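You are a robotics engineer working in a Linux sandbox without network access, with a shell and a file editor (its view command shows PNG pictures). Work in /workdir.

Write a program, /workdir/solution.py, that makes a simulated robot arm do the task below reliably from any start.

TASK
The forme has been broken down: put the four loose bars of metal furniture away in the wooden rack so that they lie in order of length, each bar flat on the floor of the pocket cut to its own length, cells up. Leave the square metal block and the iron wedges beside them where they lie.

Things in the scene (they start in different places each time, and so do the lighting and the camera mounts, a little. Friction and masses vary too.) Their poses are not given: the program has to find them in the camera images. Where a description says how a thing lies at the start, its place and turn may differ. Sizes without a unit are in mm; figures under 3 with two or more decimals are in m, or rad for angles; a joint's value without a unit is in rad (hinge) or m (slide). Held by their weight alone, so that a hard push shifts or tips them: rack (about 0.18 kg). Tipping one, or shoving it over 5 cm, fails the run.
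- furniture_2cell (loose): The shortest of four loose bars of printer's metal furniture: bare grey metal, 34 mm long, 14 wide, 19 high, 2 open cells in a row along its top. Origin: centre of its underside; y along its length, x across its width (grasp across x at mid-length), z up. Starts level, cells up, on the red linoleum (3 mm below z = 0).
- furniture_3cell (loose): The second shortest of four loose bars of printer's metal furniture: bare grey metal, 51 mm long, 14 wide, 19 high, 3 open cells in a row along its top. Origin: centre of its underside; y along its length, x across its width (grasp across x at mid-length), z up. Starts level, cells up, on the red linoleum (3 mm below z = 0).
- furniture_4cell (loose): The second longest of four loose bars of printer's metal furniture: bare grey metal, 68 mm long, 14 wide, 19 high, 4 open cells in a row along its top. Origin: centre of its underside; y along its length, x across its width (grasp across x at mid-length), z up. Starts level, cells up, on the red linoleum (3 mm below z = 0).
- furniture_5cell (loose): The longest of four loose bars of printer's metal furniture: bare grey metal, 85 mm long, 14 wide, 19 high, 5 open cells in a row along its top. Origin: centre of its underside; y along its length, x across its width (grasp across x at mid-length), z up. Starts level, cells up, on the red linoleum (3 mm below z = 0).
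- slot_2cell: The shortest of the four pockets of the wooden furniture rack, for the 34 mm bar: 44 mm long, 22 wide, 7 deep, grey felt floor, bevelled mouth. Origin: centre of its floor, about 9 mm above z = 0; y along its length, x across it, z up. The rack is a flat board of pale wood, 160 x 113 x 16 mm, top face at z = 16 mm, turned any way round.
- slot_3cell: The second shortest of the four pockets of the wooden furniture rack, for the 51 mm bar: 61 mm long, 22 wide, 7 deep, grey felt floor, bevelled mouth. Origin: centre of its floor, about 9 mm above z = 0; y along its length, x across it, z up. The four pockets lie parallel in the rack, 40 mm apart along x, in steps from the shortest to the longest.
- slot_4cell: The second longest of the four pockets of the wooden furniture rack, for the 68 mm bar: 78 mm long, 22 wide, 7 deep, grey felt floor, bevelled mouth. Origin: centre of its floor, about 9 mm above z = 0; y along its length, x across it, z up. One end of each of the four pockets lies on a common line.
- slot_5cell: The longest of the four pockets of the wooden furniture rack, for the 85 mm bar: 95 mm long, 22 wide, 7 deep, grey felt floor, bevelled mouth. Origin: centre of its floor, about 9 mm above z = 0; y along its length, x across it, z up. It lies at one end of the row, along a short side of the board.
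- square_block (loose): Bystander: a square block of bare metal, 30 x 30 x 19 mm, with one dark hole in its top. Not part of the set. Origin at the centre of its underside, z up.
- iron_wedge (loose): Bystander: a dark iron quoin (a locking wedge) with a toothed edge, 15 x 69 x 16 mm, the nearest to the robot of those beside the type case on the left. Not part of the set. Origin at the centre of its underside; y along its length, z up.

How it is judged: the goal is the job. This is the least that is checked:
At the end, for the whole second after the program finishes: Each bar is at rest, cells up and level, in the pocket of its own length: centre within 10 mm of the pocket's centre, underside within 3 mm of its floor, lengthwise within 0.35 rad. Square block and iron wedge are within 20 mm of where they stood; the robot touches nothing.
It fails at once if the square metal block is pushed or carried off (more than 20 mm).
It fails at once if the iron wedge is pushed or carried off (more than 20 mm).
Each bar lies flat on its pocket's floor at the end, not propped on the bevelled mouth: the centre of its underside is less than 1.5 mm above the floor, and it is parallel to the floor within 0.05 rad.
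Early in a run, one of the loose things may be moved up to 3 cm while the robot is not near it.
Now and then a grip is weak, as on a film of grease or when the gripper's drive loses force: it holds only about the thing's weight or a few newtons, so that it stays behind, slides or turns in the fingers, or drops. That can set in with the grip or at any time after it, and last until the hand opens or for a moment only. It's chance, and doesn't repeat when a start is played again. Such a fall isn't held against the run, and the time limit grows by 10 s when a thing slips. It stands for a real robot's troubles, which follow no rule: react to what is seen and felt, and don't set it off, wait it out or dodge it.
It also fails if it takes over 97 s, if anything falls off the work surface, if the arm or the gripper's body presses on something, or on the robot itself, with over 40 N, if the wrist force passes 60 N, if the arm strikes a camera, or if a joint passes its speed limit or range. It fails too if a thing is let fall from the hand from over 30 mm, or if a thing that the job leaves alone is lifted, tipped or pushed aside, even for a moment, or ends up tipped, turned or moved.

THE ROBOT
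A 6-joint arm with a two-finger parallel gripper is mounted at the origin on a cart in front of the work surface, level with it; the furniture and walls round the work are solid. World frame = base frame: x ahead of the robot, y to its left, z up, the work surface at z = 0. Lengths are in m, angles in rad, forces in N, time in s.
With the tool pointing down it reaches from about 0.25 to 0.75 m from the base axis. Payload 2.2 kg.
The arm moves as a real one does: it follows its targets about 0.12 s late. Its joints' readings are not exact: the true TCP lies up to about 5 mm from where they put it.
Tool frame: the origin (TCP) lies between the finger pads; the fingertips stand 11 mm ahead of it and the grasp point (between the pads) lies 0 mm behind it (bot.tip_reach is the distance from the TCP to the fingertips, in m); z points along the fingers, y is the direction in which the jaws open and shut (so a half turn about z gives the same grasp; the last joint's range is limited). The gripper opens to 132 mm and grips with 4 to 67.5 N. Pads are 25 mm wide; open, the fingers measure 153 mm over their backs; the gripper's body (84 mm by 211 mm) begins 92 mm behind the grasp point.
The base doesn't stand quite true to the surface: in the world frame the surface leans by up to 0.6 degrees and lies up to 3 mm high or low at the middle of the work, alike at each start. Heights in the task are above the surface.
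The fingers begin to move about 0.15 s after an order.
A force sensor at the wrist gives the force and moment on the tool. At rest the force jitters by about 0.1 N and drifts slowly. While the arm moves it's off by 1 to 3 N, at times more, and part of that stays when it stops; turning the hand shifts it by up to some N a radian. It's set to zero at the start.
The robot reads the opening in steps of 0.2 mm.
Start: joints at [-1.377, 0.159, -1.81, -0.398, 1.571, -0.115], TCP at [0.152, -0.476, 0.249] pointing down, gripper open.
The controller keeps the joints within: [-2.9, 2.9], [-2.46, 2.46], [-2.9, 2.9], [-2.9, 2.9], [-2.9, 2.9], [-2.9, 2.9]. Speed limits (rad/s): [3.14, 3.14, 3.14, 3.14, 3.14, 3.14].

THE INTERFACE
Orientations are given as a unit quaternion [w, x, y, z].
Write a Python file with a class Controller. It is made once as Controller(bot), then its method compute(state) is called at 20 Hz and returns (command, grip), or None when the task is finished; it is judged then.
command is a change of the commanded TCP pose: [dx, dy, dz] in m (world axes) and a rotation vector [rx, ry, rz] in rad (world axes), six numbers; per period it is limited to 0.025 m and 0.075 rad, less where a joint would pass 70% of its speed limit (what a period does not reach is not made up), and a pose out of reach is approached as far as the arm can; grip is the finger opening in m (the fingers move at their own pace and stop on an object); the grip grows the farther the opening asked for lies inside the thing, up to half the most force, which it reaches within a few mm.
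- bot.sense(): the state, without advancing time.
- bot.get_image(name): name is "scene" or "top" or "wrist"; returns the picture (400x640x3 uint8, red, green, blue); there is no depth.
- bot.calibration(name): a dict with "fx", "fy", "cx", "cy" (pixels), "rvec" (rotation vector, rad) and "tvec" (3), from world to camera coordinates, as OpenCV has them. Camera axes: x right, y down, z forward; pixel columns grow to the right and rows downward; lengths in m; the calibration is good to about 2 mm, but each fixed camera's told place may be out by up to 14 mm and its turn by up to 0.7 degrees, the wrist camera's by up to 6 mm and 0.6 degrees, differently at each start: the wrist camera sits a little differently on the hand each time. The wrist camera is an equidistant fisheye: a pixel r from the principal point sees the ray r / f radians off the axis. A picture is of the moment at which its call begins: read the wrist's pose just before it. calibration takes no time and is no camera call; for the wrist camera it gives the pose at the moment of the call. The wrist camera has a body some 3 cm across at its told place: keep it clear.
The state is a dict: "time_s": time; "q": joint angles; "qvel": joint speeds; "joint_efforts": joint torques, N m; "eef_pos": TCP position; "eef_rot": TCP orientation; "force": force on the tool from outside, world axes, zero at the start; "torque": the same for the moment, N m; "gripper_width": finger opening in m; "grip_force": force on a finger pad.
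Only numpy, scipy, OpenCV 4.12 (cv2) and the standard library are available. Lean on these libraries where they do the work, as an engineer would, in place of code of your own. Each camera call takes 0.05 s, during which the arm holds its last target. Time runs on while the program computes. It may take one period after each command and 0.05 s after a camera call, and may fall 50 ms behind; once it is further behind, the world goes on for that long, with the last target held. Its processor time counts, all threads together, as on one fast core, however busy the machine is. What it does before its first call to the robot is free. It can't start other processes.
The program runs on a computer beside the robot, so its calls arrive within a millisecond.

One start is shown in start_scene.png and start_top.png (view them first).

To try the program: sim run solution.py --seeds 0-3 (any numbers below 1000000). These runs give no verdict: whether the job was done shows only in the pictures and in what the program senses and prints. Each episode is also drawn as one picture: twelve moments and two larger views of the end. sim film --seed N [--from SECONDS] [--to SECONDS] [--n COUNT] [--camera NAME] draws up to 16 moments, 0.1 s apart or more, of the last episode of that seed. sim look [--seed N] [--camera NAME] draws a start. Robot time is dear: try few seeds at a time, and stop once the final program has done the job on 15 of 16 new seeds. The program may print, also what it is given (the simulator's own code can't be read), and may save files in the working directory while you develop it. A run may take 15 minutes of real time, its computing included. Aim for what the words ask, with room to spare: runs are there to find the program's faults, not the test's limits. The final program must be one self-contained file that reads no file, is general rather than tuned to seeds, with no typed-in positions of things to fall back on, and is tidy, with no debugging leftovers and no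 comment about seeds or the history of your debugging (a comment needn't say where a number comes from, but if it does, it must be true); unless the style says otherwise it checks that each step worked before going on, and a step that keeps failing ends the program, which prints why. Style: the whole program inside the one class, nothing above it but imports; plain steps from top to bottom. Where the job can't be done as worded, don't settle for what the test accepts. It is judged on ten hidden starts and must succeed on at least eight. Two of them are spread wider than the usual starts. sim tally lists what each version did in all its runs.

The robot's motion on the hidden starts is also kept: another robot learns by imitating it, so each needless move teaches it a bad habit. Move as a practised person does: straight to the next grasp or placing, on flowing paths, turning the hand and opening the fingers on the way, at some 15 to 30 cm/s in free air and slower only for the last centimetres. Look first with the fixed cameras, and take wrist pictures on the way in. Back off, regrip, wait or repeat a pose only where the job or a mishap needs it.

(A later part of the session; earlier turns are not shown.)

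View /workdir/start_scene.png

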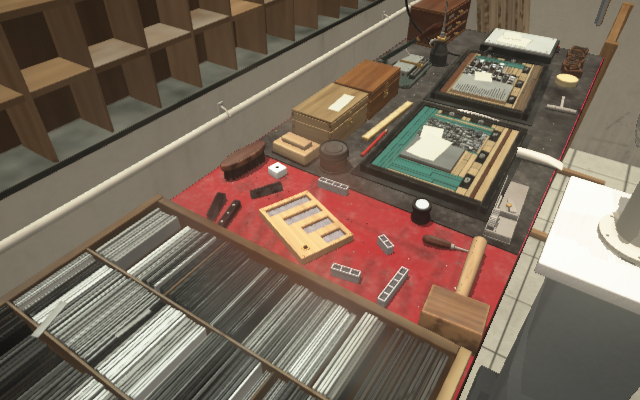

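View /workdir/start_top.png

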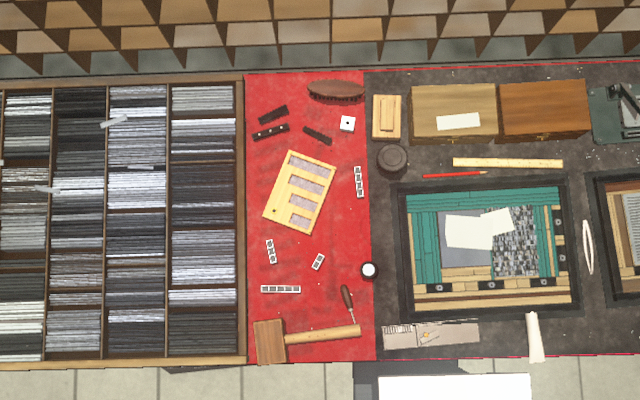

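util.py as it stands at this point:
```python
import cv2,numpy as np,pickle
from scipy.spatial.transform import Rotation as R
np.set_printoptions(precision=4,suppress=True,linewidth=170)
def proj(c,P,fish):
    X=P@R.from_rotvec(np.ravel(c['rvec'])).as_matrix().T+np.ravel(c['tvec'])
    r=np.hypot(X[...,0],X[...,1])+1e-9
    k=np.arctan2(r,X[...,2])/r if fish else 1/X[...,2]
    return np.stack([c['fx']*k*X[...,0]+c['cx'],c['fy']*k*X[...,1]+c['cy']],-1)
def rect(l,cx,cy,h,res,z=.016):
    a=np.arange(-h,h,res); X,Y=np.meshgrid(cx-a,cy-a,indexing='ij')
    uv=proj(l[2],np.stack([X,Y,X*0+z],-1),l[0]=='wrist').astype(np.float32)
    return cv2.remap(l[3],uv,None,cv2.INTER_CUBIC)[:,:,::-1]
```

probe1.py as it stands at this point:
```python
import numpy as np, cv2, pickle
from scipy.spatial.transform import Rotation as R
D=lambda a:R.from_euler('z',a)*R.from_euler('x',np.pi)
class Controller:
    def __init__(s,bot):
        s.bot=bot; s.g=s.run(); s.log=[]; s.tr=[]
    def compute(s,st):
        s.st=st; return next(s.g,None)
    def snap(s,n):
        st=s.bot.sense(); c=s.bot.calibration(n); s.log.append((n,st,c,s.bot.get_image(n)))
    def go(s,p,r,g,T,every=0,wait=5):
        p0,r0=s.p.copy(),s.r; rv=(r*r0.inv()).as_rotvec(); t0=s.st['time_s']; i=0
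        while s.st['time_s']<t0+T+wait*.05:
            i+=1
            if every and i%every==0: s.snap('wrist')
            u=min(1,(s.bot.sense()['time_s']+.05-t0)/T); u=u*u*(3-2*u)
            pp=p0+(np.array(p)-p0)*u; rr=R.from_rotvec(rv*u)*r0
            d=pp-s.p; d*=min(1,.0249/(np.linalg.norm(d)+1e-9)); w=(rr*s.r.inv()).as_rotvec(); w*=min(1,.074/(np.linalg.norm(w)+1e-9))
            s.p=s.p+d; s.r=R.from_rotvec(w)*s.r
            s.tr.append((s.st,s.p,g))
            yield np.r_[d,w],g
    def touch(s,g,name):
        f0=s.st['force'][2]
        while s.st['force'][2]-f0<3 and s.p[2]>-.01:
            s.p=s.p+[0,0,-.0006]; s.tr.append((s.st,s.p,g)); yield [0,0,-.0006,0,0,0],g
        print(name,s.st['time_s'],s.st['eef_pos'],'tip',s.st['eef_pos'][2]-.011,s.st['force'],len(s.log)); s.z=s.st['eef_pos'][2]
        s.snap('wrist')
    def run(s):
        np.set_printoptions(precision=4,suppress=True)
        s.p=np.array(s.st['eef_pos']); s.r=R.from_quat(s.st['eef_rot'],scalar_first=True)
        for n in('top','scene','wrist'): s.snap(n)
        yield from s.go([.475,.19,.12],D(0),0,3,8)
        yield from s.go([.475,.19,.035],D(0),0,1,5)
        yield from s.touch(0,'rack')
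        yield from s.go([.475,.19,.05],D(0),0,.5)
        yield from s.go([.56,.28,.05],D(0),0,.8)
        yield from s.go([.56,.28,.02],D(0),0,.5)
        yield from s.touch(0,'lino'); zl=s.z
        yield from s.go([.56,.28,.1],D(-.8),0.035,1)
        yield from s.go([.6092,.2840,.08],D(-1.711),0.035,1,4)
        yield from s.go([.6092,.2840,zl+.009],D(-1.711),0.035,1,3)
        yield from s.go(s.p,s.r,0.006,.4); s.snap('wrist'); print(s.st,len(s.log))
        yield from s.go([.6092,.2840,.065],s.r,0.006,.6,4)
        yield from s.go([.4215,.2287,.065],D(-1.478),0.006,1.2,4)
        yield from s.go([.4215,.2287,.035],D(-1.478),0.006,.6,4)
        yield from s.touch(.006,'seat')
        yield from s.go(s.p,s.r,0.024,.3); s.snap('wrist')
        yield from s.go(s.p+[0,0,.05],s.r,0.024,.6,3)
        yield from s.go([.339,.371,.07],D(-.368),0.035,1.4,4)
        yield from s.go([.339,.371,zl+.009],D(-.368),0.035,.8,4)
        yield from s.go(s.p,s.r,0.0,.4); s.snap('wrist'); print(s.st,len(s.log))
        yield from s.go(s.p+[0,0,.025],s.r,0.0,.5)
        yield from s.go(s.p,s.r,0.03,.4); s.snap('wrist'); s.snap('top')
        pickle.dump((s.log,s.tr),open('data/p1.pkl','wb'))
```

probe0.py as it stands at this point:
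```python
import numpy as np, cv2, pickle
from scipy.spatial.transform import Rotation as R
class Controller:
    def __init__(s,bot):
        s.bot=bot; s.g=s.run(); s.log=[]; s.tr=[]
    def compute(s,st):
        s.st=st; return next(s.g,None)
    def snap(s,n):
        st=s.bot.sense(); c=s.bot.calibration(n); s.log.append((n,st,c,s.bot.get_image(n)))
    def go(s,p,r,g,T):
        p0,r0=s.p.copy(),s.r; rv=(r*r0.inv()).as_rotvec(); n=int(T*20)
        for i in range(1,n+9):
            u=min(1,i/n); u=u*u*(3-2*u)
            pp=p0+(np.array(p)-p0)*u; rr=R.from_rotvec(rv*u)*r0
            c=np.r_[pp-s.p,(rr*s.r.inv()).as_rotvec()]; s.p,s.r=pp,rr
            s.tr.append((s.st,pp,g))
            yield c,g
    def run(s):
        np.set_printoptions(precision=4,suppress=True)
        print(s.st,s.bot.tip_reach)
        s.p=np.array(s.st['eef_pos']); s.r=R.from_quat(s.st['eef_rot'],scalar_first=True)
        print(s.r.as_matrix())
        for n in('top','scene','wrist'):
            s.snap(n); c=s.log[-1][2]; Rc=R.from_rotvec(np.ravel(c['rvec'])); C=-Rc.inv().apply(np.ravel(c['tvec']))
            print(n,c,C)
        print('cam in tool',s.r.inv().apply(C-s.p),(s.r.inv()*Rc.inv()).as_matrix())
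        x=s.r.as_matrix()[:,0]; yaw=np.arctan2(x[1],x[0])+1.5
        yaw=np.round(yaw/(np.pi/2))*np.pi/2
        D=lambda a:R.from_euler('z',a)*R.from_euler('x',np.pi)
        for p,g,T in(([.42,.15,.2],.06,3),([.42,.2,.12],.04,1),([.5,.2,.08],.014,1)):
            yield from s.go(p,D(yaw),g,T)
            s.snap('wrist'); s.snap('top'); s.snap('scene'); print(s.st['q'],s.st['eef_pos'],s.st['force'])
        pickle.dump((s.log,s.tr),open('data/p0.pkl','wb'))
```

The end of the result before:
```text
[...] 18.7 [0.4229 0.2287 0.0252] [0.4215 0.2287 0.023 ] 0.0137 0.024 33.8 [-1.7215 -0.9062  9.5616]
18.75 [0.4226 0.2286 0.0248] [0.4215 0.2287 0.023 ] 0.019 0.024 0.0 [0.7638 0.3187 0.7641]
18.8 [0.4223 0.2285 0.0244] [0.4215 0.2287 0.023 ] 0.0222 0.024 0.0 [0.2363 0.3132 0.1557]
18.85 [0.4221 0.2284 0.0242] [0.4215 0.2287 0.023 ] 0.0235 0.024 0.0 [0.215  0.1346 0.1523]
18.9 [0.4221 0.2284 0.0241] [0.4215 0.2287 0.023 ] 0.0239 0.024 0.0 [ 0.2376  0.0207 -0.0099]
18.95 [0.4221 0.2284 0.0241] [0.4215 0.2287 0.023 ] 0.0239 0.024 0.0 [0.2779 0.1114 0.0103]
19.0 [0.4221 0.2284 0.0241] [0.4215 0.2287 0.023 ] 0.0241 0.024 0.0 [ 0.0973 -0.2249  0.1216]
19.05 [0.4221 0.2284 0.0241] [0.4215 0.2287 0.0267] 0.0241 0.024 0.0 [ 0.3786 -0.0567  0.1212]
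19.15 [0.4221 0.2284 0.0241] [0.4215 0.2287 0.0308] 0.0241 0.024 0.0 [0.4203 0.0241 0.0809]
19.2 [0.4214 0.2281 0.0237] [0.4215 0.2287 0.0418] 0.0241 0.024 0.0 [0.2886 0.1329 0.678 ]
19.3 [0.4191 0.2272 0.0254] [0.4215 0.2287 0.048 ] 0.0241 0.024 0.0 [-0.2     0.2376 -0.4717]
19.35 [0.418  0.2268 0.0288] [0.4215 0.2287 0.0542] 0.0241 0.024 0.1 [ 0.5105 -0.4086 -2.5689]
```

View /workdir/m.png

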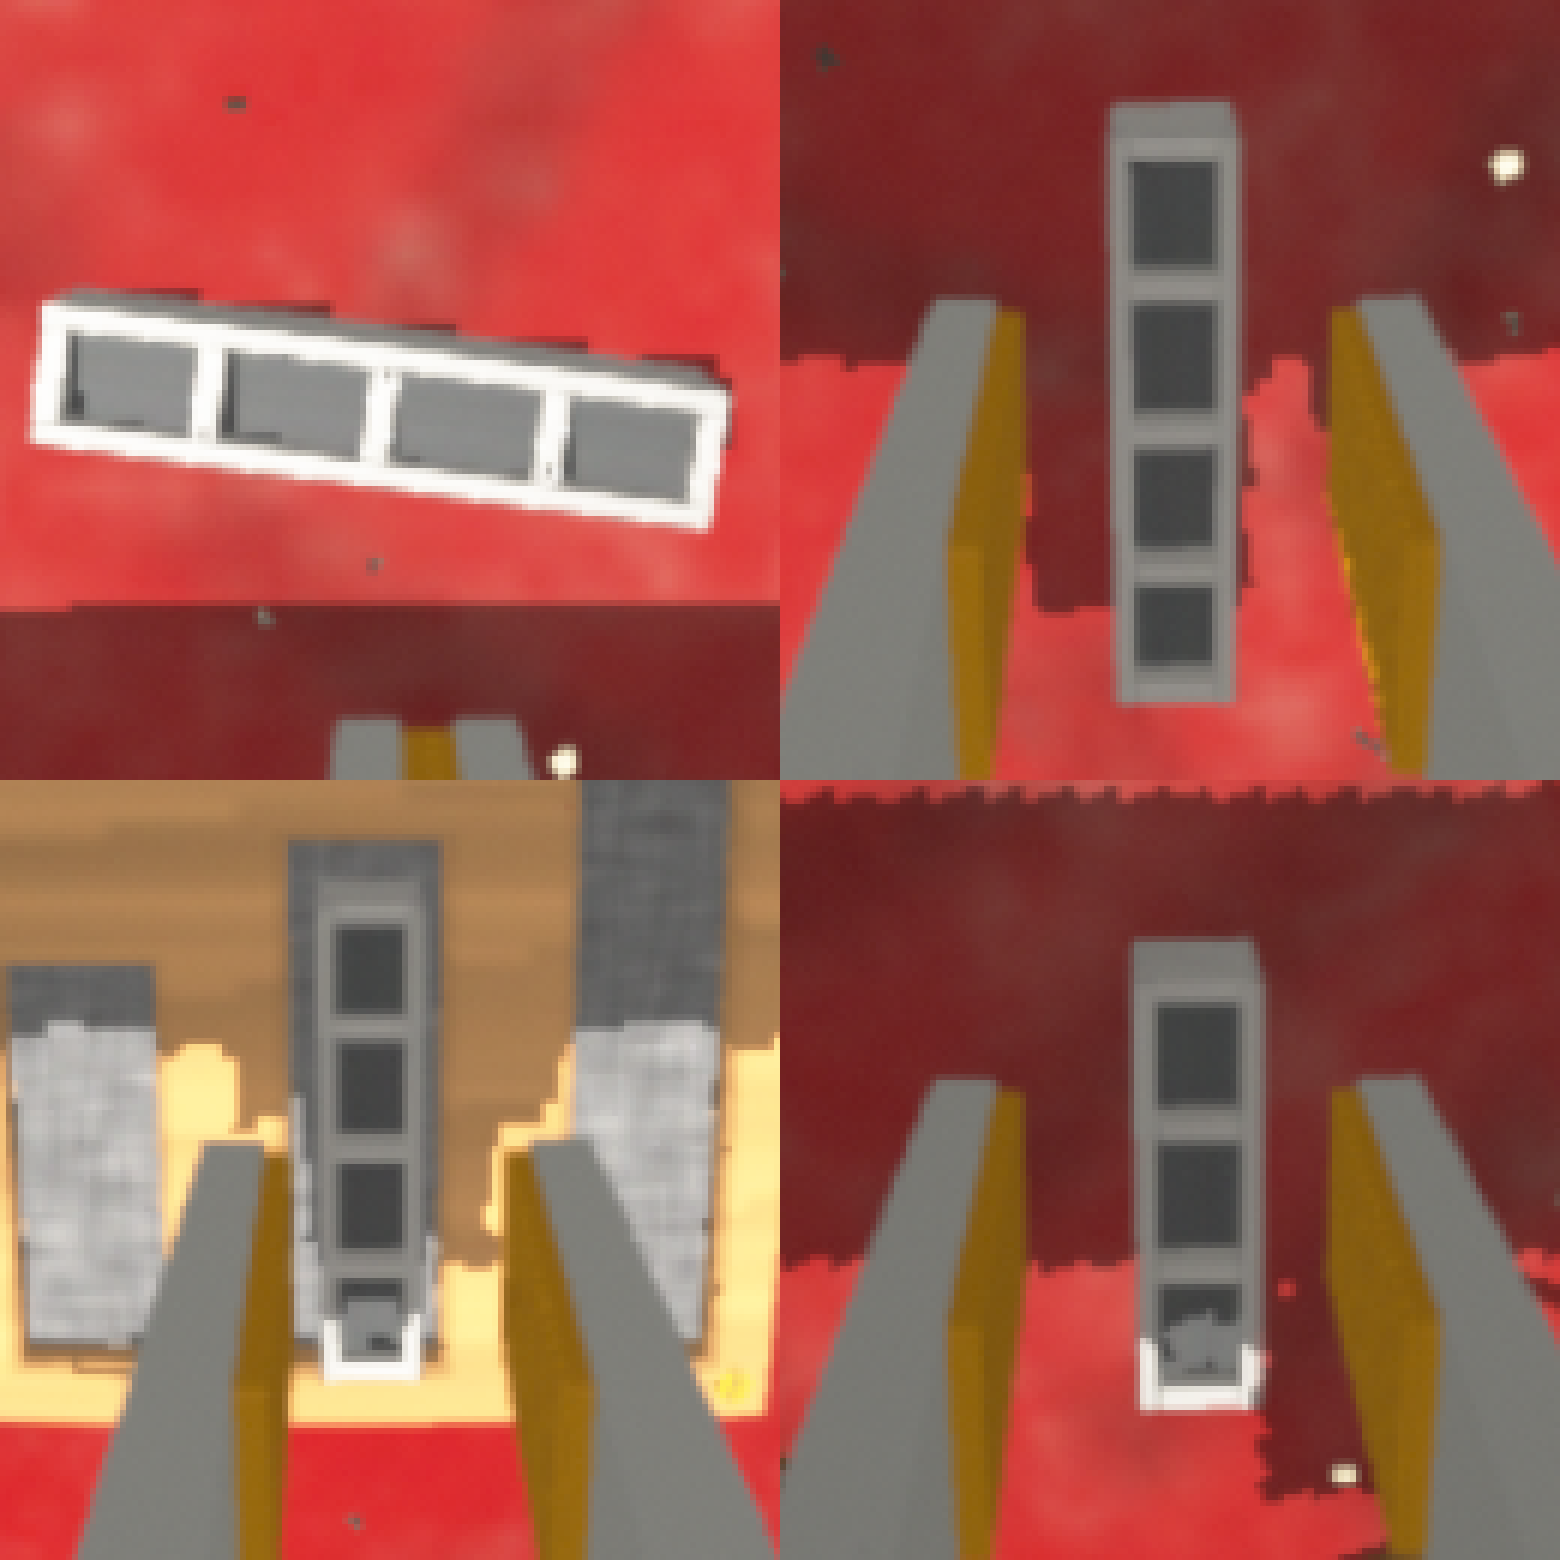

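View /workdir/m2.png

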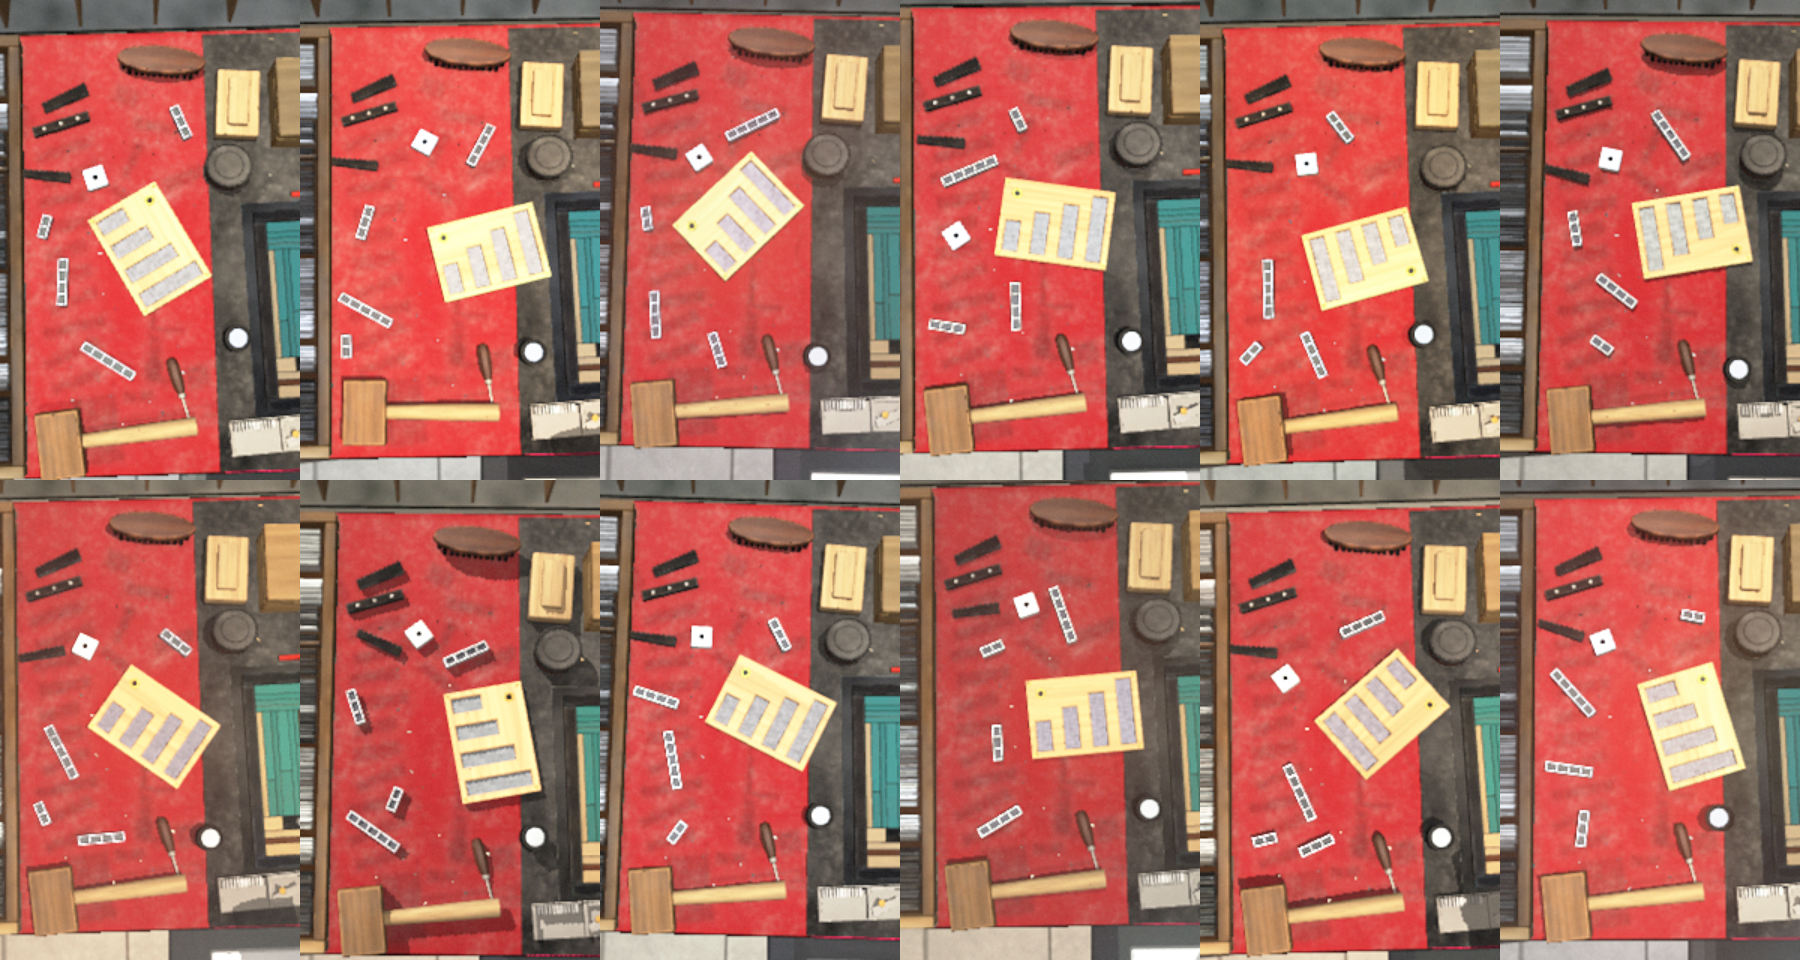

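```bash
cd /workdir; cat > vis.py <<'E'
from itertools import combinations, permutations, product
from types import SimpleNamespace

import cv2
import numpy as np
from scipy.optimize import least_squares
from scipy.spatial.transform import Rotation


class V:
    PITCH, WIDTH, HEIGHT = 0.017, 0.014, 0.019
    WALL, RIB, CELL_DEPTH = 0.0022, 0.0022, 0.003
    RACK = np.array([0.113, 0.160, 0.016])
    POCKET_DEPTH, BEVEL = 0.007, 0.003
    PAD = np.array([0.023, 0.0028, 0.059]); PAD_TIP=0.011; PAD_Y=0.

    @staticmethod
    def pose(position=(0, 0, 0), rotvec=(0, 0, 0)):
        matrix = np.eye(4)
        matrix[:3, :3] = cv2.Rodrigues(np.array(rotvec, float))[0]
        matrix[:3, 3] = position
        return matrix

    @staticmethod
    def apply(pose, points):
        return np.asarray(points) @ pose[:3, :3].T + pose[:3, 3]

    def project(self, view, points):
        rays = self.apply(view.from_world, points)
        flat = rays[:, :2] / np.maximum(rays[:, 2:], 1e-3)
        if view.fisheye:
            return cv2.fisheye.distortPoints(flat[None], view.lens, np.zeros(4))[0]
        return flat @ view.lens[:2, :2] + view.lens[:2, 2]

    @staticmethod
    def woodiness(rgb):
        return 3 * np.clip((rgb[..., 1] - rgb[..., 2]) / (rgb[..., 1] + 5), 0, 0.4)
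    @staticmethod
    def ochre(rgb):
        return 3 * np.clip((rgb[..., 1] - rgb[..., 2]) / (rgb[..., 1] + 1), 0.4, 0.8)
    @staticmethod
    def sheen(rgb):
        return np.log(rgb[..., 2] + 10) + 1.5 * rgb.min(-1) / (rgb.max(-1) + 5)

    def bar(self,n):
        length=n*self.PITCH
        cell=(length-2*self.WALL-(n-1)*self.RIB)/n
        return SimpleNamespace(size=np.array([length,self.WIDTH,self.HEIGHT]),colour=self.sheen,lip=0,depth=self.CELL_DEPTH,
          recesses=[((i-(n-1)/2)*(cell+self.RIB),0,cell,self.WIDTH-2*self.WALL) for i in range(n)])
    def rack(self):
        return SimpleNamespace(size=self.RACK,colour=self.woodiness,lip=self.BEVEL,depth=self.POCKET_DEPTH,
          recesses=[((n-5)*self.PITCH/2,0.14-0.04*n,n*self.PITCH+.01,.022) for n in (2,3,4,5)])
    def pad(self):
        return SimpleNamespace(size=self.PAD,colour=self.ochre,recesses=[])

    def edges(self, thing, eye):
        half, axes, lines = thing.size / 2, np.eye(3), []
        for (i, j), si, sj in product(combinations(range(3), 2), (-1, 1), (-1, 1)):
            if (si * eye[i] > half[i]) != (sj * eye[j] > half[j]):
                out = si * axes[i] + sj * axes[j]
                lines.append((out * half, axes[3 - i - j], half[3 - i - j], out, 0))
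        for (x, y, *size), i, side in product(thing.recesses, (0, 1), (-1, 1)):
            middle = np.array([x, y, half[2]]) + side * axes[i] * size[i] / 2
            middle[2] -= thing.lip if side * (eye[i] - middle[i]) > 0 else thing.depth
            lines.append((middle, axes[1 - i], size[1 - i] / 2, -side * axes[i], 1))
        spacing = max(0.002, thing.size[1] / 30)
        rows = [np.r_[middle, along, out, inner, 0] + np.outer(np.linspace(-1, 1, max(2,int(2 * reach / spacing))) * max(reach - 0.0015,0), np.r_[along,np.zeros(8)])
                for middle, along, reach, out, inner in lines]
        rows=np.vstack(rows)
        return rows[:, :3], rows[:, 3:6], rows[:, 6:9], rows[:, 9] > 0

    def match(self, view, thing, pose, reach):
        points, along, out, inner = self.edges(thing, np.linalg.inv(view.from_world @ pose)[:3, 3])
        pixels, ahead, outside = (self.project(view, self.apply(pose, points + 1e-4 * d)) for d in (0, along, out))
        normals = (ahead - pixels) @ [[0, 1], [-1, 0]]
        normals *= (np.sign(np.sum(normals * (outside - pixels), 1)) / np.linalg.norm(normals, axis=1))[:, None]
        offsets = np.arange(-2 * reach - 3, 2 * reach + 4) / 2
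        grid = np.float32(pixels[:, None] + offsets[:, None] * normals[:, None])
        rgb = cv2.remap(view.image, grid, None, cv2.INTER_LINEAR)
        clear = cv2.remap(view.clear, grid, None, cv2.INTER_NEAREST)[:, 3:-3] > 0
        value = thing.colour(rgb)
        step = (value[:, 1:-5] + value[:, 2:-4] - value[:, 4:-2] - value[:, 5:-1]) / 2 * clear
        best = np.argmax(step * (1 - 0.5 * (offsets[3:-3] / reach) ** 2), 1)
        rows = np.arange(len(best))
        across = rgb[rows[:, None], best[:, None] + np.arange(7)]
        across = across - across[:, -1:]
        share = np.einsum('nkc,nc->nk', across, across[:, 0]) / (np.sum(across[:, 0] ** 2, 1)[:, None] + 1)
        shift = offsets[best] + (np.clip(share, 0, 1).sum(1) - 0.5) / 2
        visible = clear[:, 2 * reach]
        return SimpleNamespace(points=points[visible], normals=normals[visible], inner=inner[visible], found=(step[rows, best] > 0.2)[visible],
                               pixels=(pixels + shift[:, None] * normals)[visible], view=view, visible=visible.mean())

    def fit(self, views, thing, guess, give, reaches=(6, 3, 2)):
        give=np.array(give); free=np.diag(give)[give>0]
        def moved(x):
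            return guess @ self.pose(*np.split(x @ free, 2))
        def misses(x):
            pose=moved(x)
            return np.concatenate([np.sum((self.project(m.view, self.apply(pose, m.points)) - m.pixels) * m.normals, 1) for m in matches])
        x = np.zeros(len(free))
        for reach in reaches:
            matches = [self.match(view, thing, moved(x), reach) for view in views]
            matches=[m for m in matches if m.found.sum()>8]
            if not matches: return SimpleNamespace(pose=guess,outline=0,inner=0,visible=0,r=np.zeros(1))
            found = np.concatenate([m.found for m in matches])
            soft=reach/6
            x = least_squares(lambda x: np.r_[soft*np.arcsinh(misses(x)[found]/soft), x], x, method='lm', xtol=1e-3, ftol=1e-3,x_scale=1.).x
        r=misses(x)
        good = found & (abs(r) < 0.8)
        inner = np.concatenate([m.inner for m in matches])
        return SimpleNamespace(pose=moved(x), outline=good[~inner].sum()/max(1,(~inner).sum()), inner=good[inner].sum()/max(1,inner.sum()), visible=max(m.visible for m in matches), r=r[good],m=matches,all=r,good=good)
E
cat > t1.py <<'E'
from util import *
from vis import *
import time,copy
v=V(); inv=np.linalg.inv
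L=pickle.load(open('data/p1.pkl','rb'))[0]; L0=pickle.load(open('data/p0.pkl','rb'))[0]
def mk(l,mount=None,held=0):
    n,st,c,im=l; hand=v.pose(st['eef_pos'],R.from_quat(st['eef_rot'],scalar_first=True).as_rotvec())
    w=SimpleNamespace(image=np.float32(im),fisheye=n=='wrist',lens=np.array([[c['fx'],0,c['cx']],[0,c['fy'],c['cy']],[0,0,1]]),from_world=v.pose(c['tvec'],c['rvec']),clear=np.ones((400,640),np.uint8),hand=hand,w=st['gripper_width'])
    if mount is not None:
        w.from_world=mount@inv(hand); h=w.w/2
        for s in(-1,1):
            P=[(x,s*(h+y),z) for x in(-.014,.014) for y,z in((-.001,.012),(.012,.012),(-.001,-.08),(.021,-.08))]
            cv2.fillConvexPoly(w.clear,cv2.convexHull(np.int32(v.project(w,v.apply(hand,P)).round())),0)
        w.clear[290:]=0
    return w
def cal(ls):
    vs=[]
    for l in ls:
        w=mk(l); mount=w.from_world@w.hand
        for s in(-1,1):
            q=copy.copy(w); q.from_world=mount; q.off=np.array([0,s*(w.w/2+v.PAD[1]/2+v.PAD_Y),v.PAD_TIP-v.PAD[2]/2]); vs.append(q)
    om=v.match
    def m(view,thing,pose,reach):
        r=om(view,thing,pose@v.pose(view.off),reach); r.points=r.points+view.off; return r
    v.match=m
    f=v.fit(vs,v.pad(),np.eye(4),[.004]*3+[.006]*3,(16,8,4,2,2)); del v.match
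    return mount@f.pose,f,mount
if __name__=='__main__':
  for ls in [[L[2]],[L0[3]],[L0[6]],[L[20]],[L[53]],[L[2],L0[3],L[20]]]:
    M,f,m0=cal(ls); print((inv(M)-inv(m0))[:3,3]*1e3,np.degrees(R.from_matrix(f.pose[:3,:3]).as_rotvec()),f.outline,f.r.std(),f.r.mean())
  for name,th,g,idx,give in (('rack',v.rack(),v.pose([.4425,.2225,.003],[0,0,-1.476]),[9,10,11,12,13,14,17,33,34,35,36,38,40,44,45,46,47,48],[.01,.01,.01,.01,.01,.1]),
    ('b4',v.bar(4),v.pose([.6092,.284,.003],[0,0,-1.711]),range(9,28),[.01,.01,.01,0,0,.1]),
    ('b2',v.bar(2),v.pose([.441,.336,.003],[0,0,-2.757]),[9,10,11,12,13,14,48,49,50],[.01,.01,.01,0,0,.1]),
    ('b3',v.bar(3),v.pose([.339,.371,.003],[0,0,-.368]),range(49,57),[.01,.01,.01,0,0,.1])):
    for i in idx:
        w=mk(L[i],M); t=time.process_time(); f=v.fit([w],th,g,give); t=time.process_time()-t
        print(name,i,f.pose[:3,3]*1e3,R.from_matrix(f.pose[:3,:3]).as_euler('ZYX',True),'%.2f %.2f %.2f rms %.2f mean %.2f %dms'%(f.outline,f.inner,f.visible,f.r.std(),f.r.mean(),t*1e3))
E
OMP_NUM_THREADS=1 python3 t1.py
```

```text
[ 2.4765 -3.9604  4.7307] [ 0.2783 -0.1093 -0.1079] 0.9761904761904762 0.18396225246778813 0.18732607491525682
[ 2.7836 -4.2603  3.9088] [ 0.3507 -0.1243 -0.074 ] 0.9880952380952381 0.21921720688066548 0.061258006317975996
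[ 3.2479 -4.5789  3.6328] [ 0.4124 -0.0547  0.017 ] 0.9642857142857143 0.19939319581610296 0.07153171305417677
[ 3.7971 -4.7227  3.1658] [0.4021 0.0197 0.1493] 1.0 0.18273057729527475 0.02244448433938027
[ 3.8088 -4.5751  3.0653] [0.4045 0.0414 0.0281] 1.0 0.17323798383164904 0.03933687227047128
[ 2.5034 -4.3219  4.3312] [ 0.3922 -0.1661 -0.0941] 0.9761904761904762 0.29017250046791115 0.10771712698555036
rack 9 [446.6675 223.1512   3.7034] [-84.3587  -0.0391  -0.0157] 0.64 0.07 0.62 rms 0.17 mean -0.03 8ms
rack 10 [445.8973 223.1036   3.5305] [-84.3885  -0.0342  -0.0198] 0.64 0.08 0.62 rms 0.21 mean -0.06 7ms
rack 11 [446.7507 223.2014   3.2081] [-84.403   -0.0619   0.0091] 0.61 0.07 0.57 rms 0.19 mean -0.04 8ms
rack 12 [446.7217 223.08     2.9202] [-84.4088  -0.0648  -0.0117] 0.56 0.06 0.50 rms 0.22 mean -0.04 9ms
rack 13 [446.7495 223.0846   2.4985] [-84.4047  -0.0765  -0.0441] 0.55 0.08 0.48 rms 0.26 mean -0.10 9ms
rack 14 [447.141  223.2279   2.7636] [-84.5487  -0.0628  -0.0861] 0.53 0.06 0.43 rms 0.21 mean -0.03 10ms
rack 17 [444.5403 221.7393   3.3753] [-84.8787  -0.3356   0.1711] 0.98 0.89 0.88 rms 0.28 mean -0.28 8ms
rack 33 [443.381  221.405    2.6982] [-84.8468  -0.6014   0.1972] 0.99 0.86 0.93 rms 0.27 mean -0.23 9ms
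rack 34 [443.2649 221.2851   2.9777] [-84.8549  -0.6762   0.2655] 0.98 0.84 0.85 rms 0.24 mean -0.20 8ms
rack 35 [443.0753 221.1993   2.7383] [-84.8168  -0.6026   0.0236] 0.97 0.79 0.82 rms 0.26 mean -0.18 8ms
rack 36 [443.0207 221.1895   2.7845] [-84.7962  -0.4964  -0.061 ] 0.97 0.86 0.80 rms 0.26 mean -0.18 8ms
rack 38 [443.0283 221.168    2.5922] [-84.8376  -0.5079  -0.0969] 0.97 0.82 0.80 rms 0.24 mean -0.19 8ms
rack 40 [442.9759 221.1554   2.3905] [-84.873   -0.6926  -0.0968] 1.00 0.82 0.69 rms 0.27 mean -0.27 8ms
rack 44 [443.0123 221.148    2.7334] [-84.8115  -0.6462  -0.0968] 1.00 0.86 0.79 rms 0.27 mean -0.22 8ms
rack 45 [443.0439 221.2522   2.6486] [-84.7984  -0.5845  -0.1363] 1.00 0.89 0.80 rms 0.25 mean -0.22 8ms
rack 46 [443.0383 221.2467   2.7066] [-84.8322  -0.5209  -0.104 ] 1.00 0.88 0.81 rms 0.24 mean -0.19 8ms
rack 47 [443.1283 221.1746   2.6814] [-84.8363  -0.3985  -0.063 ] 1.00 0.90 0.88 rms 0.25 mean -0.24 7ms
rack 48 [443.2998 221.2306   2.5224] [-84.7874  -0.5312   0.0596] 1.00 0.95 0.98 rms 0.24 mean -0.23 7ms
b4 9 [610.4279 285.5877   0.2714] [-98.0466   0.       0.    ] 0.91 0.92 1.00 rms 0.25 mean 0.07 7ms
b4 10 [610.3846 285.5701   0.4936] [-98.0171   0.       0.    ] 0.88 0.93 1.00 rms 0.26 mean 0.08 7ms
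b4 11 [610.1078 285.2225   1.3835] [-97.9875   0.       0.    ] 0.93 0.99 1.00 rms 0.26 mean 0.08 7ms
b4 12 [609.9552 285.1638   1.6223] [-97.9784   0.       0.    ] 0.98 0.93 1.00 rms 0.25 mean 0.10 7ms
b4 13 [609.848  285.0316   1.8937] [-97.9709   0.       0.    ] 0.99 0.89 1.00 rms 0.27 mean 0.12 7ms
b4 14 [609.903  285.1069   1.6276] [-97.9997   0.       0.    ] 0.99 0.85 1.00 rms 0.27 mean 0.14 7ms
b4 15 [609.7683 284.6722   1.1548] [-97.7684   0.       0.    ] 1.00 0.88 1.00 rms 0.27 mean 0.06 6ms
b4 16 [610.002  284.6368  -0.1612] [-97.795   0.      0.   ] 1.00 0.89 1.00 rms 0.22 mean -0.18 6ms
b4 17 [610.006  284.4115   1.3248] [-97.6378   0.       0.    ] 1.00 0.84 1.00 rms 0.23 mean -0.16 6ms
b4 18 [609.9618 284.1809   2.9691] [-97.6046   0.       0.    ] 0.99 0.86 0.86 rms 0.27 mean -0.11 7ms
b4 19 [609.834  284.1032   1.8926] [-97.6641   0.       0.    ] 1.00 0.88 1.00 rms 0.26 mean -0.18 7ms
b4 20 [609.7518 284.2794   0.8987] [-97.6494   0.       0.    ] 1.00 0.86 1.00 rms 0.22 mean -0.16 7ms
b4 21 [609.6917 284.2044   1.3292] [-97.8432   0.       0.    ] 1.00 0.88 1.00 rms 0.23 mean -0.16 7ms
b4 22 [609.7958 284.1476   1.6838] [-97.8682   0.       0.    ] 1.00 0.85 1.00 rms 0.23 mean -0.14 7ms
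b4 23 [609.671  284.1527   1.5542] [-97.7323   0.       0.    ] 1.00 0.75 1.00 rms 0.28 mean -0.15 6ms
b4 24 [609.7311 284.2979   0.9555] [-97.8217   0.       0.    ] 1.00 0.75 1.00 rms 0.28 mean -0.17 6ms
b4 25 [609.7517 284.725   -0.9921] [-97.7863   0.       0.    ] 1.00 0.76 0.96 rms 0.18 mean -0.19 7ms
b4 26 [609.7413 284.7602  -1.0328] [-97.9088   0.       0.    ] 1.00 0.80 0.91 rms 0.22 mean -0.18 7ms
b4 27 [609.6368 284.9571  -1.8429] [-97.8794   0.       0.    ] 1.00 0.81 0.67 rms 0.20 mean -0.19 7ms
b2 9 [440.3578 337.1827   0.3905] [-157.9334    0.        0.    ] 1.00 0.95 1.00 rms 0.24 mean 0.02 4ms
b2 10 [440.4864 337.133    0.5886] [-158.0083    0.        0.    ] 1.00 1.00 1.00 rms 0.27 mean 0.01 5ms
b2 11 [440.4348 337.1176   0.6653] [-158.0747    0.        0.    ] 0.97 0.82 1.00 rms 0.27 mean 0.02 5ms
b2 12 [440.1813 337.14     0.7782] [-157.8943    0.        0.    ] 0.97 0.65 1.00 rms 0.16 mean -0.02 5ms
b2 13 [440.1904 336.9865   1.0578] [-158.0381    0.        0.    ] 0.98 0.64 0.90 rms 0.12 mean 0.01 5ms
b2 14 [440.4814 336.4783   1.876 ] [-157.6829    0.        0.    ] 0.98 0.69 0.69 rms 0.16 mean 0.00 5ms
b2 48 [440.7943 334.948    2.3791] [-157.9482    0.        0.    ] 1.00 0.93 0.69 rms 0.21 mean 0.09 5ms
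b2 49 [441.2505 335.6155  -0.4055] [-158.184    0.       0.   ] 1.00 0.70 1.00 rms 0.22 mean -0.14 6ms
b2 50 [441.6436 335.3952  -0.3914] [-158.0999    0.        0.    ] 1.00 1.00 1.00 rms 0.15 mean -0.11 5ms
b3 49 [339.4548 368.5704   2.7298] [-20.1864   0.       0.    ] 1.00 1.00 0.31 rms 0.20 mean -0.01 6ms
b3 50 [339.0992 369.1166   1.0272] [-20.8858   0.       0.    ] 0.99 0.88 0.96 rms 0.26 mean 0.04 6ms
b3 51 [339.7098 368.523    3.1217] [-20.4862   0.       0.    ] 1.00 0.88 1.00 rms 0.26 mean -0.11 6ms
b3 52 [339.5816 368.6128   1.9084] [-20.3787   0.       0.    ] 1.00 0.82 1.00 rms 0.23 mean -0.10 6ms
b3 53 [339.6895 368.6243   1.9796] [-20.5874   0.       0.    ] 1.00 0.76 1.00 rms 0.23 mean -0.11 6ms
b3 54 [339.4111 368.5786   1.9071] [-20.3678   0.       0.    ] 1.00 0.77 1.00 rms 0.27 mean -0.12 7ms
b3 55 [339.4261 368.4975   2.0773] [-20.3561   0.       0.    ] 1.00 0.77 1.00 rms 0.27 mean -0.11 6ms
b3 56 [340.1546 370.2836   1.3589] [-21.7737   0.       0.    ] 1.00 0.71 0.71 rms 0.25 mean -0.14 6ms
```

```bash
cd /workdir; cat > t2.py <<'E'
from t1 import *
from scipy.optimize import minimize
def draw(f,s=5):
    m=f.m[0]; im=cv2.resize(np.uint8(m.view.image)[:,:,::-1],None,fx=s,fy=s,interpolation=cv2.INTER_NEAREST)
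    P=v.project(m.view,v.apply(f.pose,m.points))
    for p,g in zip(P,f.good): cv2.circle(im,np.int32((p+.5)*s),2,(0,255,0) if g else (255,0,0),-1)
    c=np.int32(P.mean(0)*s); return cv2.getRectSubPix(im,(900,1100),(int(c[0]),int(c[1])))
cost=lambda f:np.mean(np.log1p((np.clip(f.all,-1.5,1.5)/.4)**2))
ls=[L[2],L0[3],L0[6],L[20],L[53],L0[9]]
def c1(p):
    v.PAD=p[:3]/1e3; v.PAD_Y=p[3]/1e3; return cost(cal(ls)[1])
nm=lambda f,x:minimize(f,x,method='Nelder-Mead',options=dict(initial_simplex=np.vstack([x,x+.4*np.eye(len(x))]),maxfev=150))
s=nm(c1,np.array([23,2.8,59,0.])); print(s.x,s.fun); c1(s.x)
for l in [[x] for x in ls]+[ls]:
    M,f,m0=cal(l); print((inv(M)-inv(m0))[:3,3]*1e3,f.pose[:3,3]*1e3,np.degrees(R.from_matrix(f.pose[:3,:3]).as_rotvec()),f.outline,f.r.std(),f.r.mean())
W={i:mk(L[i],M) for i in range(9,57)}
B4=lambda i:v.fit([W[i]],v.bar(4),v.pose([.6092,.284,.003],[0,0,-1.711]),[.01,.01,.01,0,0,.1])
B3=lambda i:v.fit([W[i]],v.bar(3),v.pose([.339,.369,.003],[0,0,-.368]),[.01,.01,.01,0,0,.1])
def c2(p):
    v.WALL,v.RIB,v.CELL_DEPTH=p/1e3; return np.mean([cost(B4(i)) for i in (13,15,16,20,23,25,26)]+[cost(B3(i)) for i in (53,55)])
s=nm(c2,np.array([2.2,2.2,3.])); print(s.x,s.fun); c2(s.x)
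print([round(B4(i).pose[2,3]*1e3,1) for i in range(9,28)],[round(B3(i).pose[2,3]*1e3,1) for i in range(49,57)])
K=lambda i:v.fit([W[i]],v.rack(),v.pose([.4425,.2225,.003],[0,0,-1.476]),[.01,.01,.01,.01,.01,.1],(10,6,3,2))
def c3(p):
    v.BEVEL,v.POCKET_DEPTH=p[:2]/1e3; v.RACK=p[2:]/1e3; return np.mean([cost(K(i)) for i in (11,13,17,33,35,40,47,48)])
s=nm(c3,np.array([3,7,113,160,16.])); print(s.x,s.fun); c3(s.x)
for i in (9,11,13,17,33,35,40,47,48): f=K(i); print(f.pose[:3,3]*1e3,f.outline,f.inner,f.r.std(),f.r.mean())
cv2.imwrite('m.png',np.hstack([draw(K(11)),draw(B4(25),10)]))
E
OMP_NUM_THREADS=1 python3 t2.py
```

View /workdir/m.png

```text
[22.6763  2.6385 59.4036 -0.1613] 0.22173939783074165
[ 2.1641 -4.0962  5.0047] [-2.4866  3.195  -5.1239] [ 0.3308 -0.1029 -0.1171] 0.9940476190476191 0.19413352176127444 0.09600255141958046
[ 1.9732 -4.2746  4.7901] [-2.4996  3.1894 -4.9918] [ 0.373  -0.1656 -0.0827] 0.9940476190476191 0.22735327926393945 0.0006383010825619734
[ 1.9004 -4.5553  4.9861] [-2.536   3.1766 -5.2274] [ 0.4379 -0.1984 -0.0198] 0.9880952380952381 0.23006253669367743 0.015057144243933769
[ 2.4822 -4.5122  4.6717] [-2.7321  3.1775 -4.7494] [ 0.3732 -0.0755  0.0968] 1.0 0.19861271367645117 -0.03696510578065565
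[ 2.5325 -4.4469  4.5762] [-2.6565  3.1833 -4.6015] [ 0.3874 -0.0383  0.0117] 1.0 0.16131500722061234 -0.019027419245843988
[ 2.5184 -4.4431  4.1208] [-2.6894  3.2125 -4.1668] [ 0.3759 -0.0527  0.0124] 1.0 0.18753690301741013 0.15857490701239174
[ 1.7488 -4.4811  4.7289] [-2.5801  3.1605 -5.0551] [ 0.4424 -0.2602 -0.0738] 0.996031746031746 0.21447010229098787 0.04072420875269114
[2.4025 3.2501 2.9489] 0.33766021896690085
[np.float64(0.3), np.float64(-0.0), np.float64(0.9), np.float64(0.7), np.float64(0.9), np.float64(0.7), np.float64(0.9), np.float64(-0.1), np.float64(1.6), np.float64(1.4), np.float64(1.6), np.float64(0.8), np.float64(1.1), np.float64(1.5), np.float64(1.1), np.float64(0.8), np.float64(-0.7), np.float64(-0.6), np.float64(-1.0)] [np.float64(3.5), np.float64(0.6), np.float64(2.7), np.float64(2.2), np.float64(2.1), np.float64(1.6), np.float64(1.7), np.float64(1.2)]
[  1.4896   7.8344 113.9984 160.8694  15.5095] 0.5390475355195548
[447.0206 223.4068   0.8679] 0.6515151515151515 0.14285714285714285 0.2700668498107234 -0.0029894977811663888
[446.7035 223.3947   0.6317] 0.6 0.12162162162162163 0.21654096863462757 -0.031025101745009772
[447.8529 223.5714   0.2992] 0.5471698113207547 0.14516129032258066 0.16991002288574578 -0.042084500448700136
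[443.3856 221.9314   1.3232] 1.0 0.937984496124031 0.1999966160238928 0.009443691080014922
[442.9325 221.9977   0.9608] 1.0 0.9291338582677166 0.21759777691518198 0.007886965424949056
[442.8928 221.9337   1.2901] 0.9666666666666667 0.8490566037735849 0.22764086346554668 -0.00857264978038295
[442.8618 221.9325   1.2703] 1.0 0.9010989010989011 0.2143867877264438 -0.0621914627857952
[442.9525 221.7995   1.221 ] 1.0 0.9491525423728814 0.23369760484371824 -0.07028066982554584
[443.0851 221.6284   1.0993] 1.0 0.9772727272727273 0.23456978522173277 -0.040466105659261016
```

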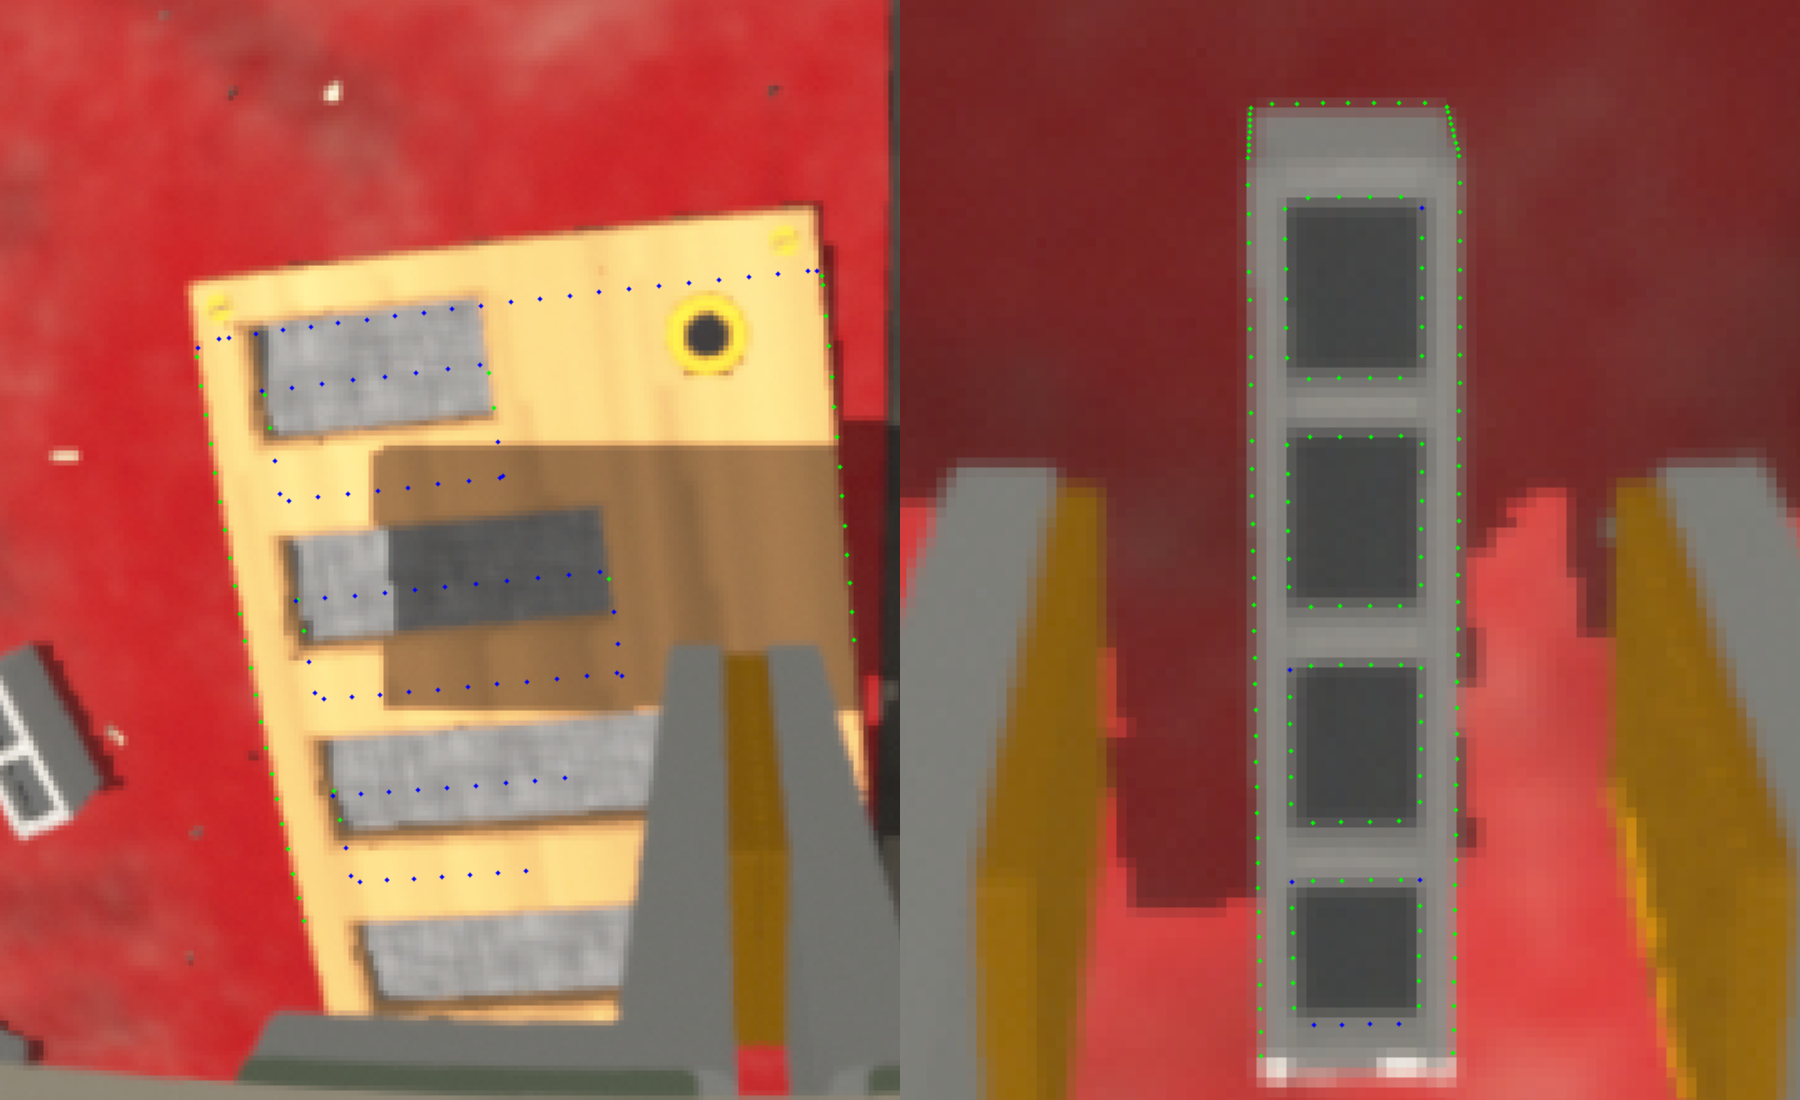

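```bash
cd /workdir; cat > t3.py <<'E'
from t1 import *
v.PAD=np.array([22.7,2.65,59.4])/1e3; v.PAD_Y=-.00016
M,f,m0=cal([L[2],L0[3],L[20]])
for nm,LL,idx in(('p0',L0,(3,6,9)),('p1',L,(8,9,11,13,14,15,16,17,18,33))):
  for i in idx:
    w=mk(LL[i],M)
    fs=[v.fit([w],v.rack(),v.pose([x,.2225,.003],[0,0,-1.476]),[.01,.01,.01,.01,.01,.1],(10,6,3,2)) for x in (.435,.443,.45,.458)]
    f=max(fs,key=lambda f:f.inner+f.outline); print(nm,i,LL[i][1]['time_s'],LL[i][1]['eef_pos'],f.pose[:3,3]*1e3,R.from_matrix(f.pose[:3,:3]).as_euler('ZYX',True),round(f.inner,2),round(f.outline,2))
tr=pickle.load(open('data/p1.pkl','rb'))[1]
for st,p,g in tr:
  if 5.7<st['time_s']<6.6: print(round(st['time_s'],2),st['eef_pos'],p,st['force'])
E
OMP_NUM_THREADS=1 python3 t3.py
```

```text
p0 3 3.55 [0.4199 0.1495 0.2009] [443.4611 222.0361   3.612 ] [-84.2009  -0.3835   0.0151] 0.94 1.0
p0 6 5.1 [0.4203 0.1997 0.121 ] [443.131  221.8822   2.8408] [-84.2567  -0.1671   0.1216] 0.94 1.0
p0 9 6.65 [0.5002 0.1996 0.0808] [443.3336 221.8653   2.2532] [-84.2865  -0.1478   0.079 ] 0.88 1.0
p1 8 2.75 [0.4617 0.1606 0.1297] [459.2363 224.3776   2.8297] [-84.1712  -0.2749  -0.0758] 0.91 1.0
p1 9 3.2 [0.4748 0.1894 0.1212] [459.1794 224.4704   2.407 ] [-84.3321   0.0516   0.2911] 0.92 1.0
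p1 11 3.8 [0.4769 0.1899 0.0941] [459.002  224.3594   2.4032] [-84.271    0.016    0.0255] 0.88 1.0
p1 13 4.4 [0.4753 0.1895 0.0363] [458.655  224.2627   1.7062] [-84.3217  -0.1284  -0.0386] 0.81 1.0
p1 14 5.85 [0.4752 0.1899 0.0219] [459.0246 224.2909   1.9177] [-84.38    -0.0851  -0.1537] 0.85 1.0
p1 15 9.9 [0.5601 0.2796 0.0044] [459.9672 224.7157   0.673 ] [-84.717   -0.0079  -0.019 ] 0.0 1.0
p1 16 11.3 [0.5598 0.2795 0.0988] [444.7332 222.2888   3.8064] [-84.8295  -0.2689   0.2993] 0.85 1.0
p1 17 11.55 [0.5697 0.2834 0.1022] [444.3121 222.0111   2.8695] [-84.8963  -0.344    0.1922] 0.88 0.98
p1 18 11.8 [0.5852 0.2877 0.0952] [444.2474 221.9905   2.6848] [-84.8668  -0.5527   0.1745] 0.85 0.99
p1 33 15.8 [0.5348 0.257  0.0663] [443.3699 221.7932   2.2121] [-84.8422  -0.6419   0.1831] 0.84 0.99
5.75 [0.475  0.1898 0.0228] [0.475 0.19  0.02 ] [-0.716  -0.631   0.1405]
5.8 [0.475  0.1898 0.0222] [0.475  0.19   0.0194] [-0.7783 -0.1931  0.0492]
5.85 [0.4752 0.1899 0.0219] [0.475  0.19   0.0226] [-2.2712 -0.1854  5.9842]
5.95 [0.476  0.1902 0.0217] [0.475 0.19  0.026] [-2.6102 -0.1887  9.5469]
6.0 [0.476  0.1902 0.0218] [0.475  0.19   0.0302] [-2.1179  0.0408  8.4466]
6.05 [0.4757 0.19   0.0219] [0.475  0.19   0.0347] [0.5425 0.1836 1.8856]
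6.1 [0.474  0.1895 0.0226] [0.475  0.19   0.0392] [-0.5739  0.2002 -0.7172]
6.15 [0.4727 0.1892 0.0253] [0.475  0.19   0.0434] [-1.2271 -0.2091 -0.5151]
6.2 [0.472  0.189  0.0296] [0.475  0.19   0.0468] [-1.0976 -0.4233  0.0482]
6.25 [0.4715 0.1889 0.0344] [0.475  0.19   0.0491] [-2.1288 -0.8565  0.0087]
6.3 [0.4717 0.1889 0.0394] [0.475 0.19  0.05 ] [-2.0878 -1.4055  0.0993]
6.35 [0.4727 0.1892 0.0441] [0.475 0.19  0.05 ] [-1.3709 -0.626   1.0762]
6.4 [0.4737 0.1895 0.0478] [0.475 0.19  0.05 ] [-1.0523 -0.3735  0.201 ]
6.45 [0.4744 0.1897 0.0499] [0.475 0.19  0.05 ] [-0.858  -0.0963  0.4891]
6.5 [0.4746 0.1897 0.0506] [0.475 0.19  0.05 ] [-1.0339 -0.22    0.2625]
6.55 [0.4745 0.1897 0.0506] [0.475 0.19  0.05 ] [-1.1455 -0.5667 -0.1523]
```

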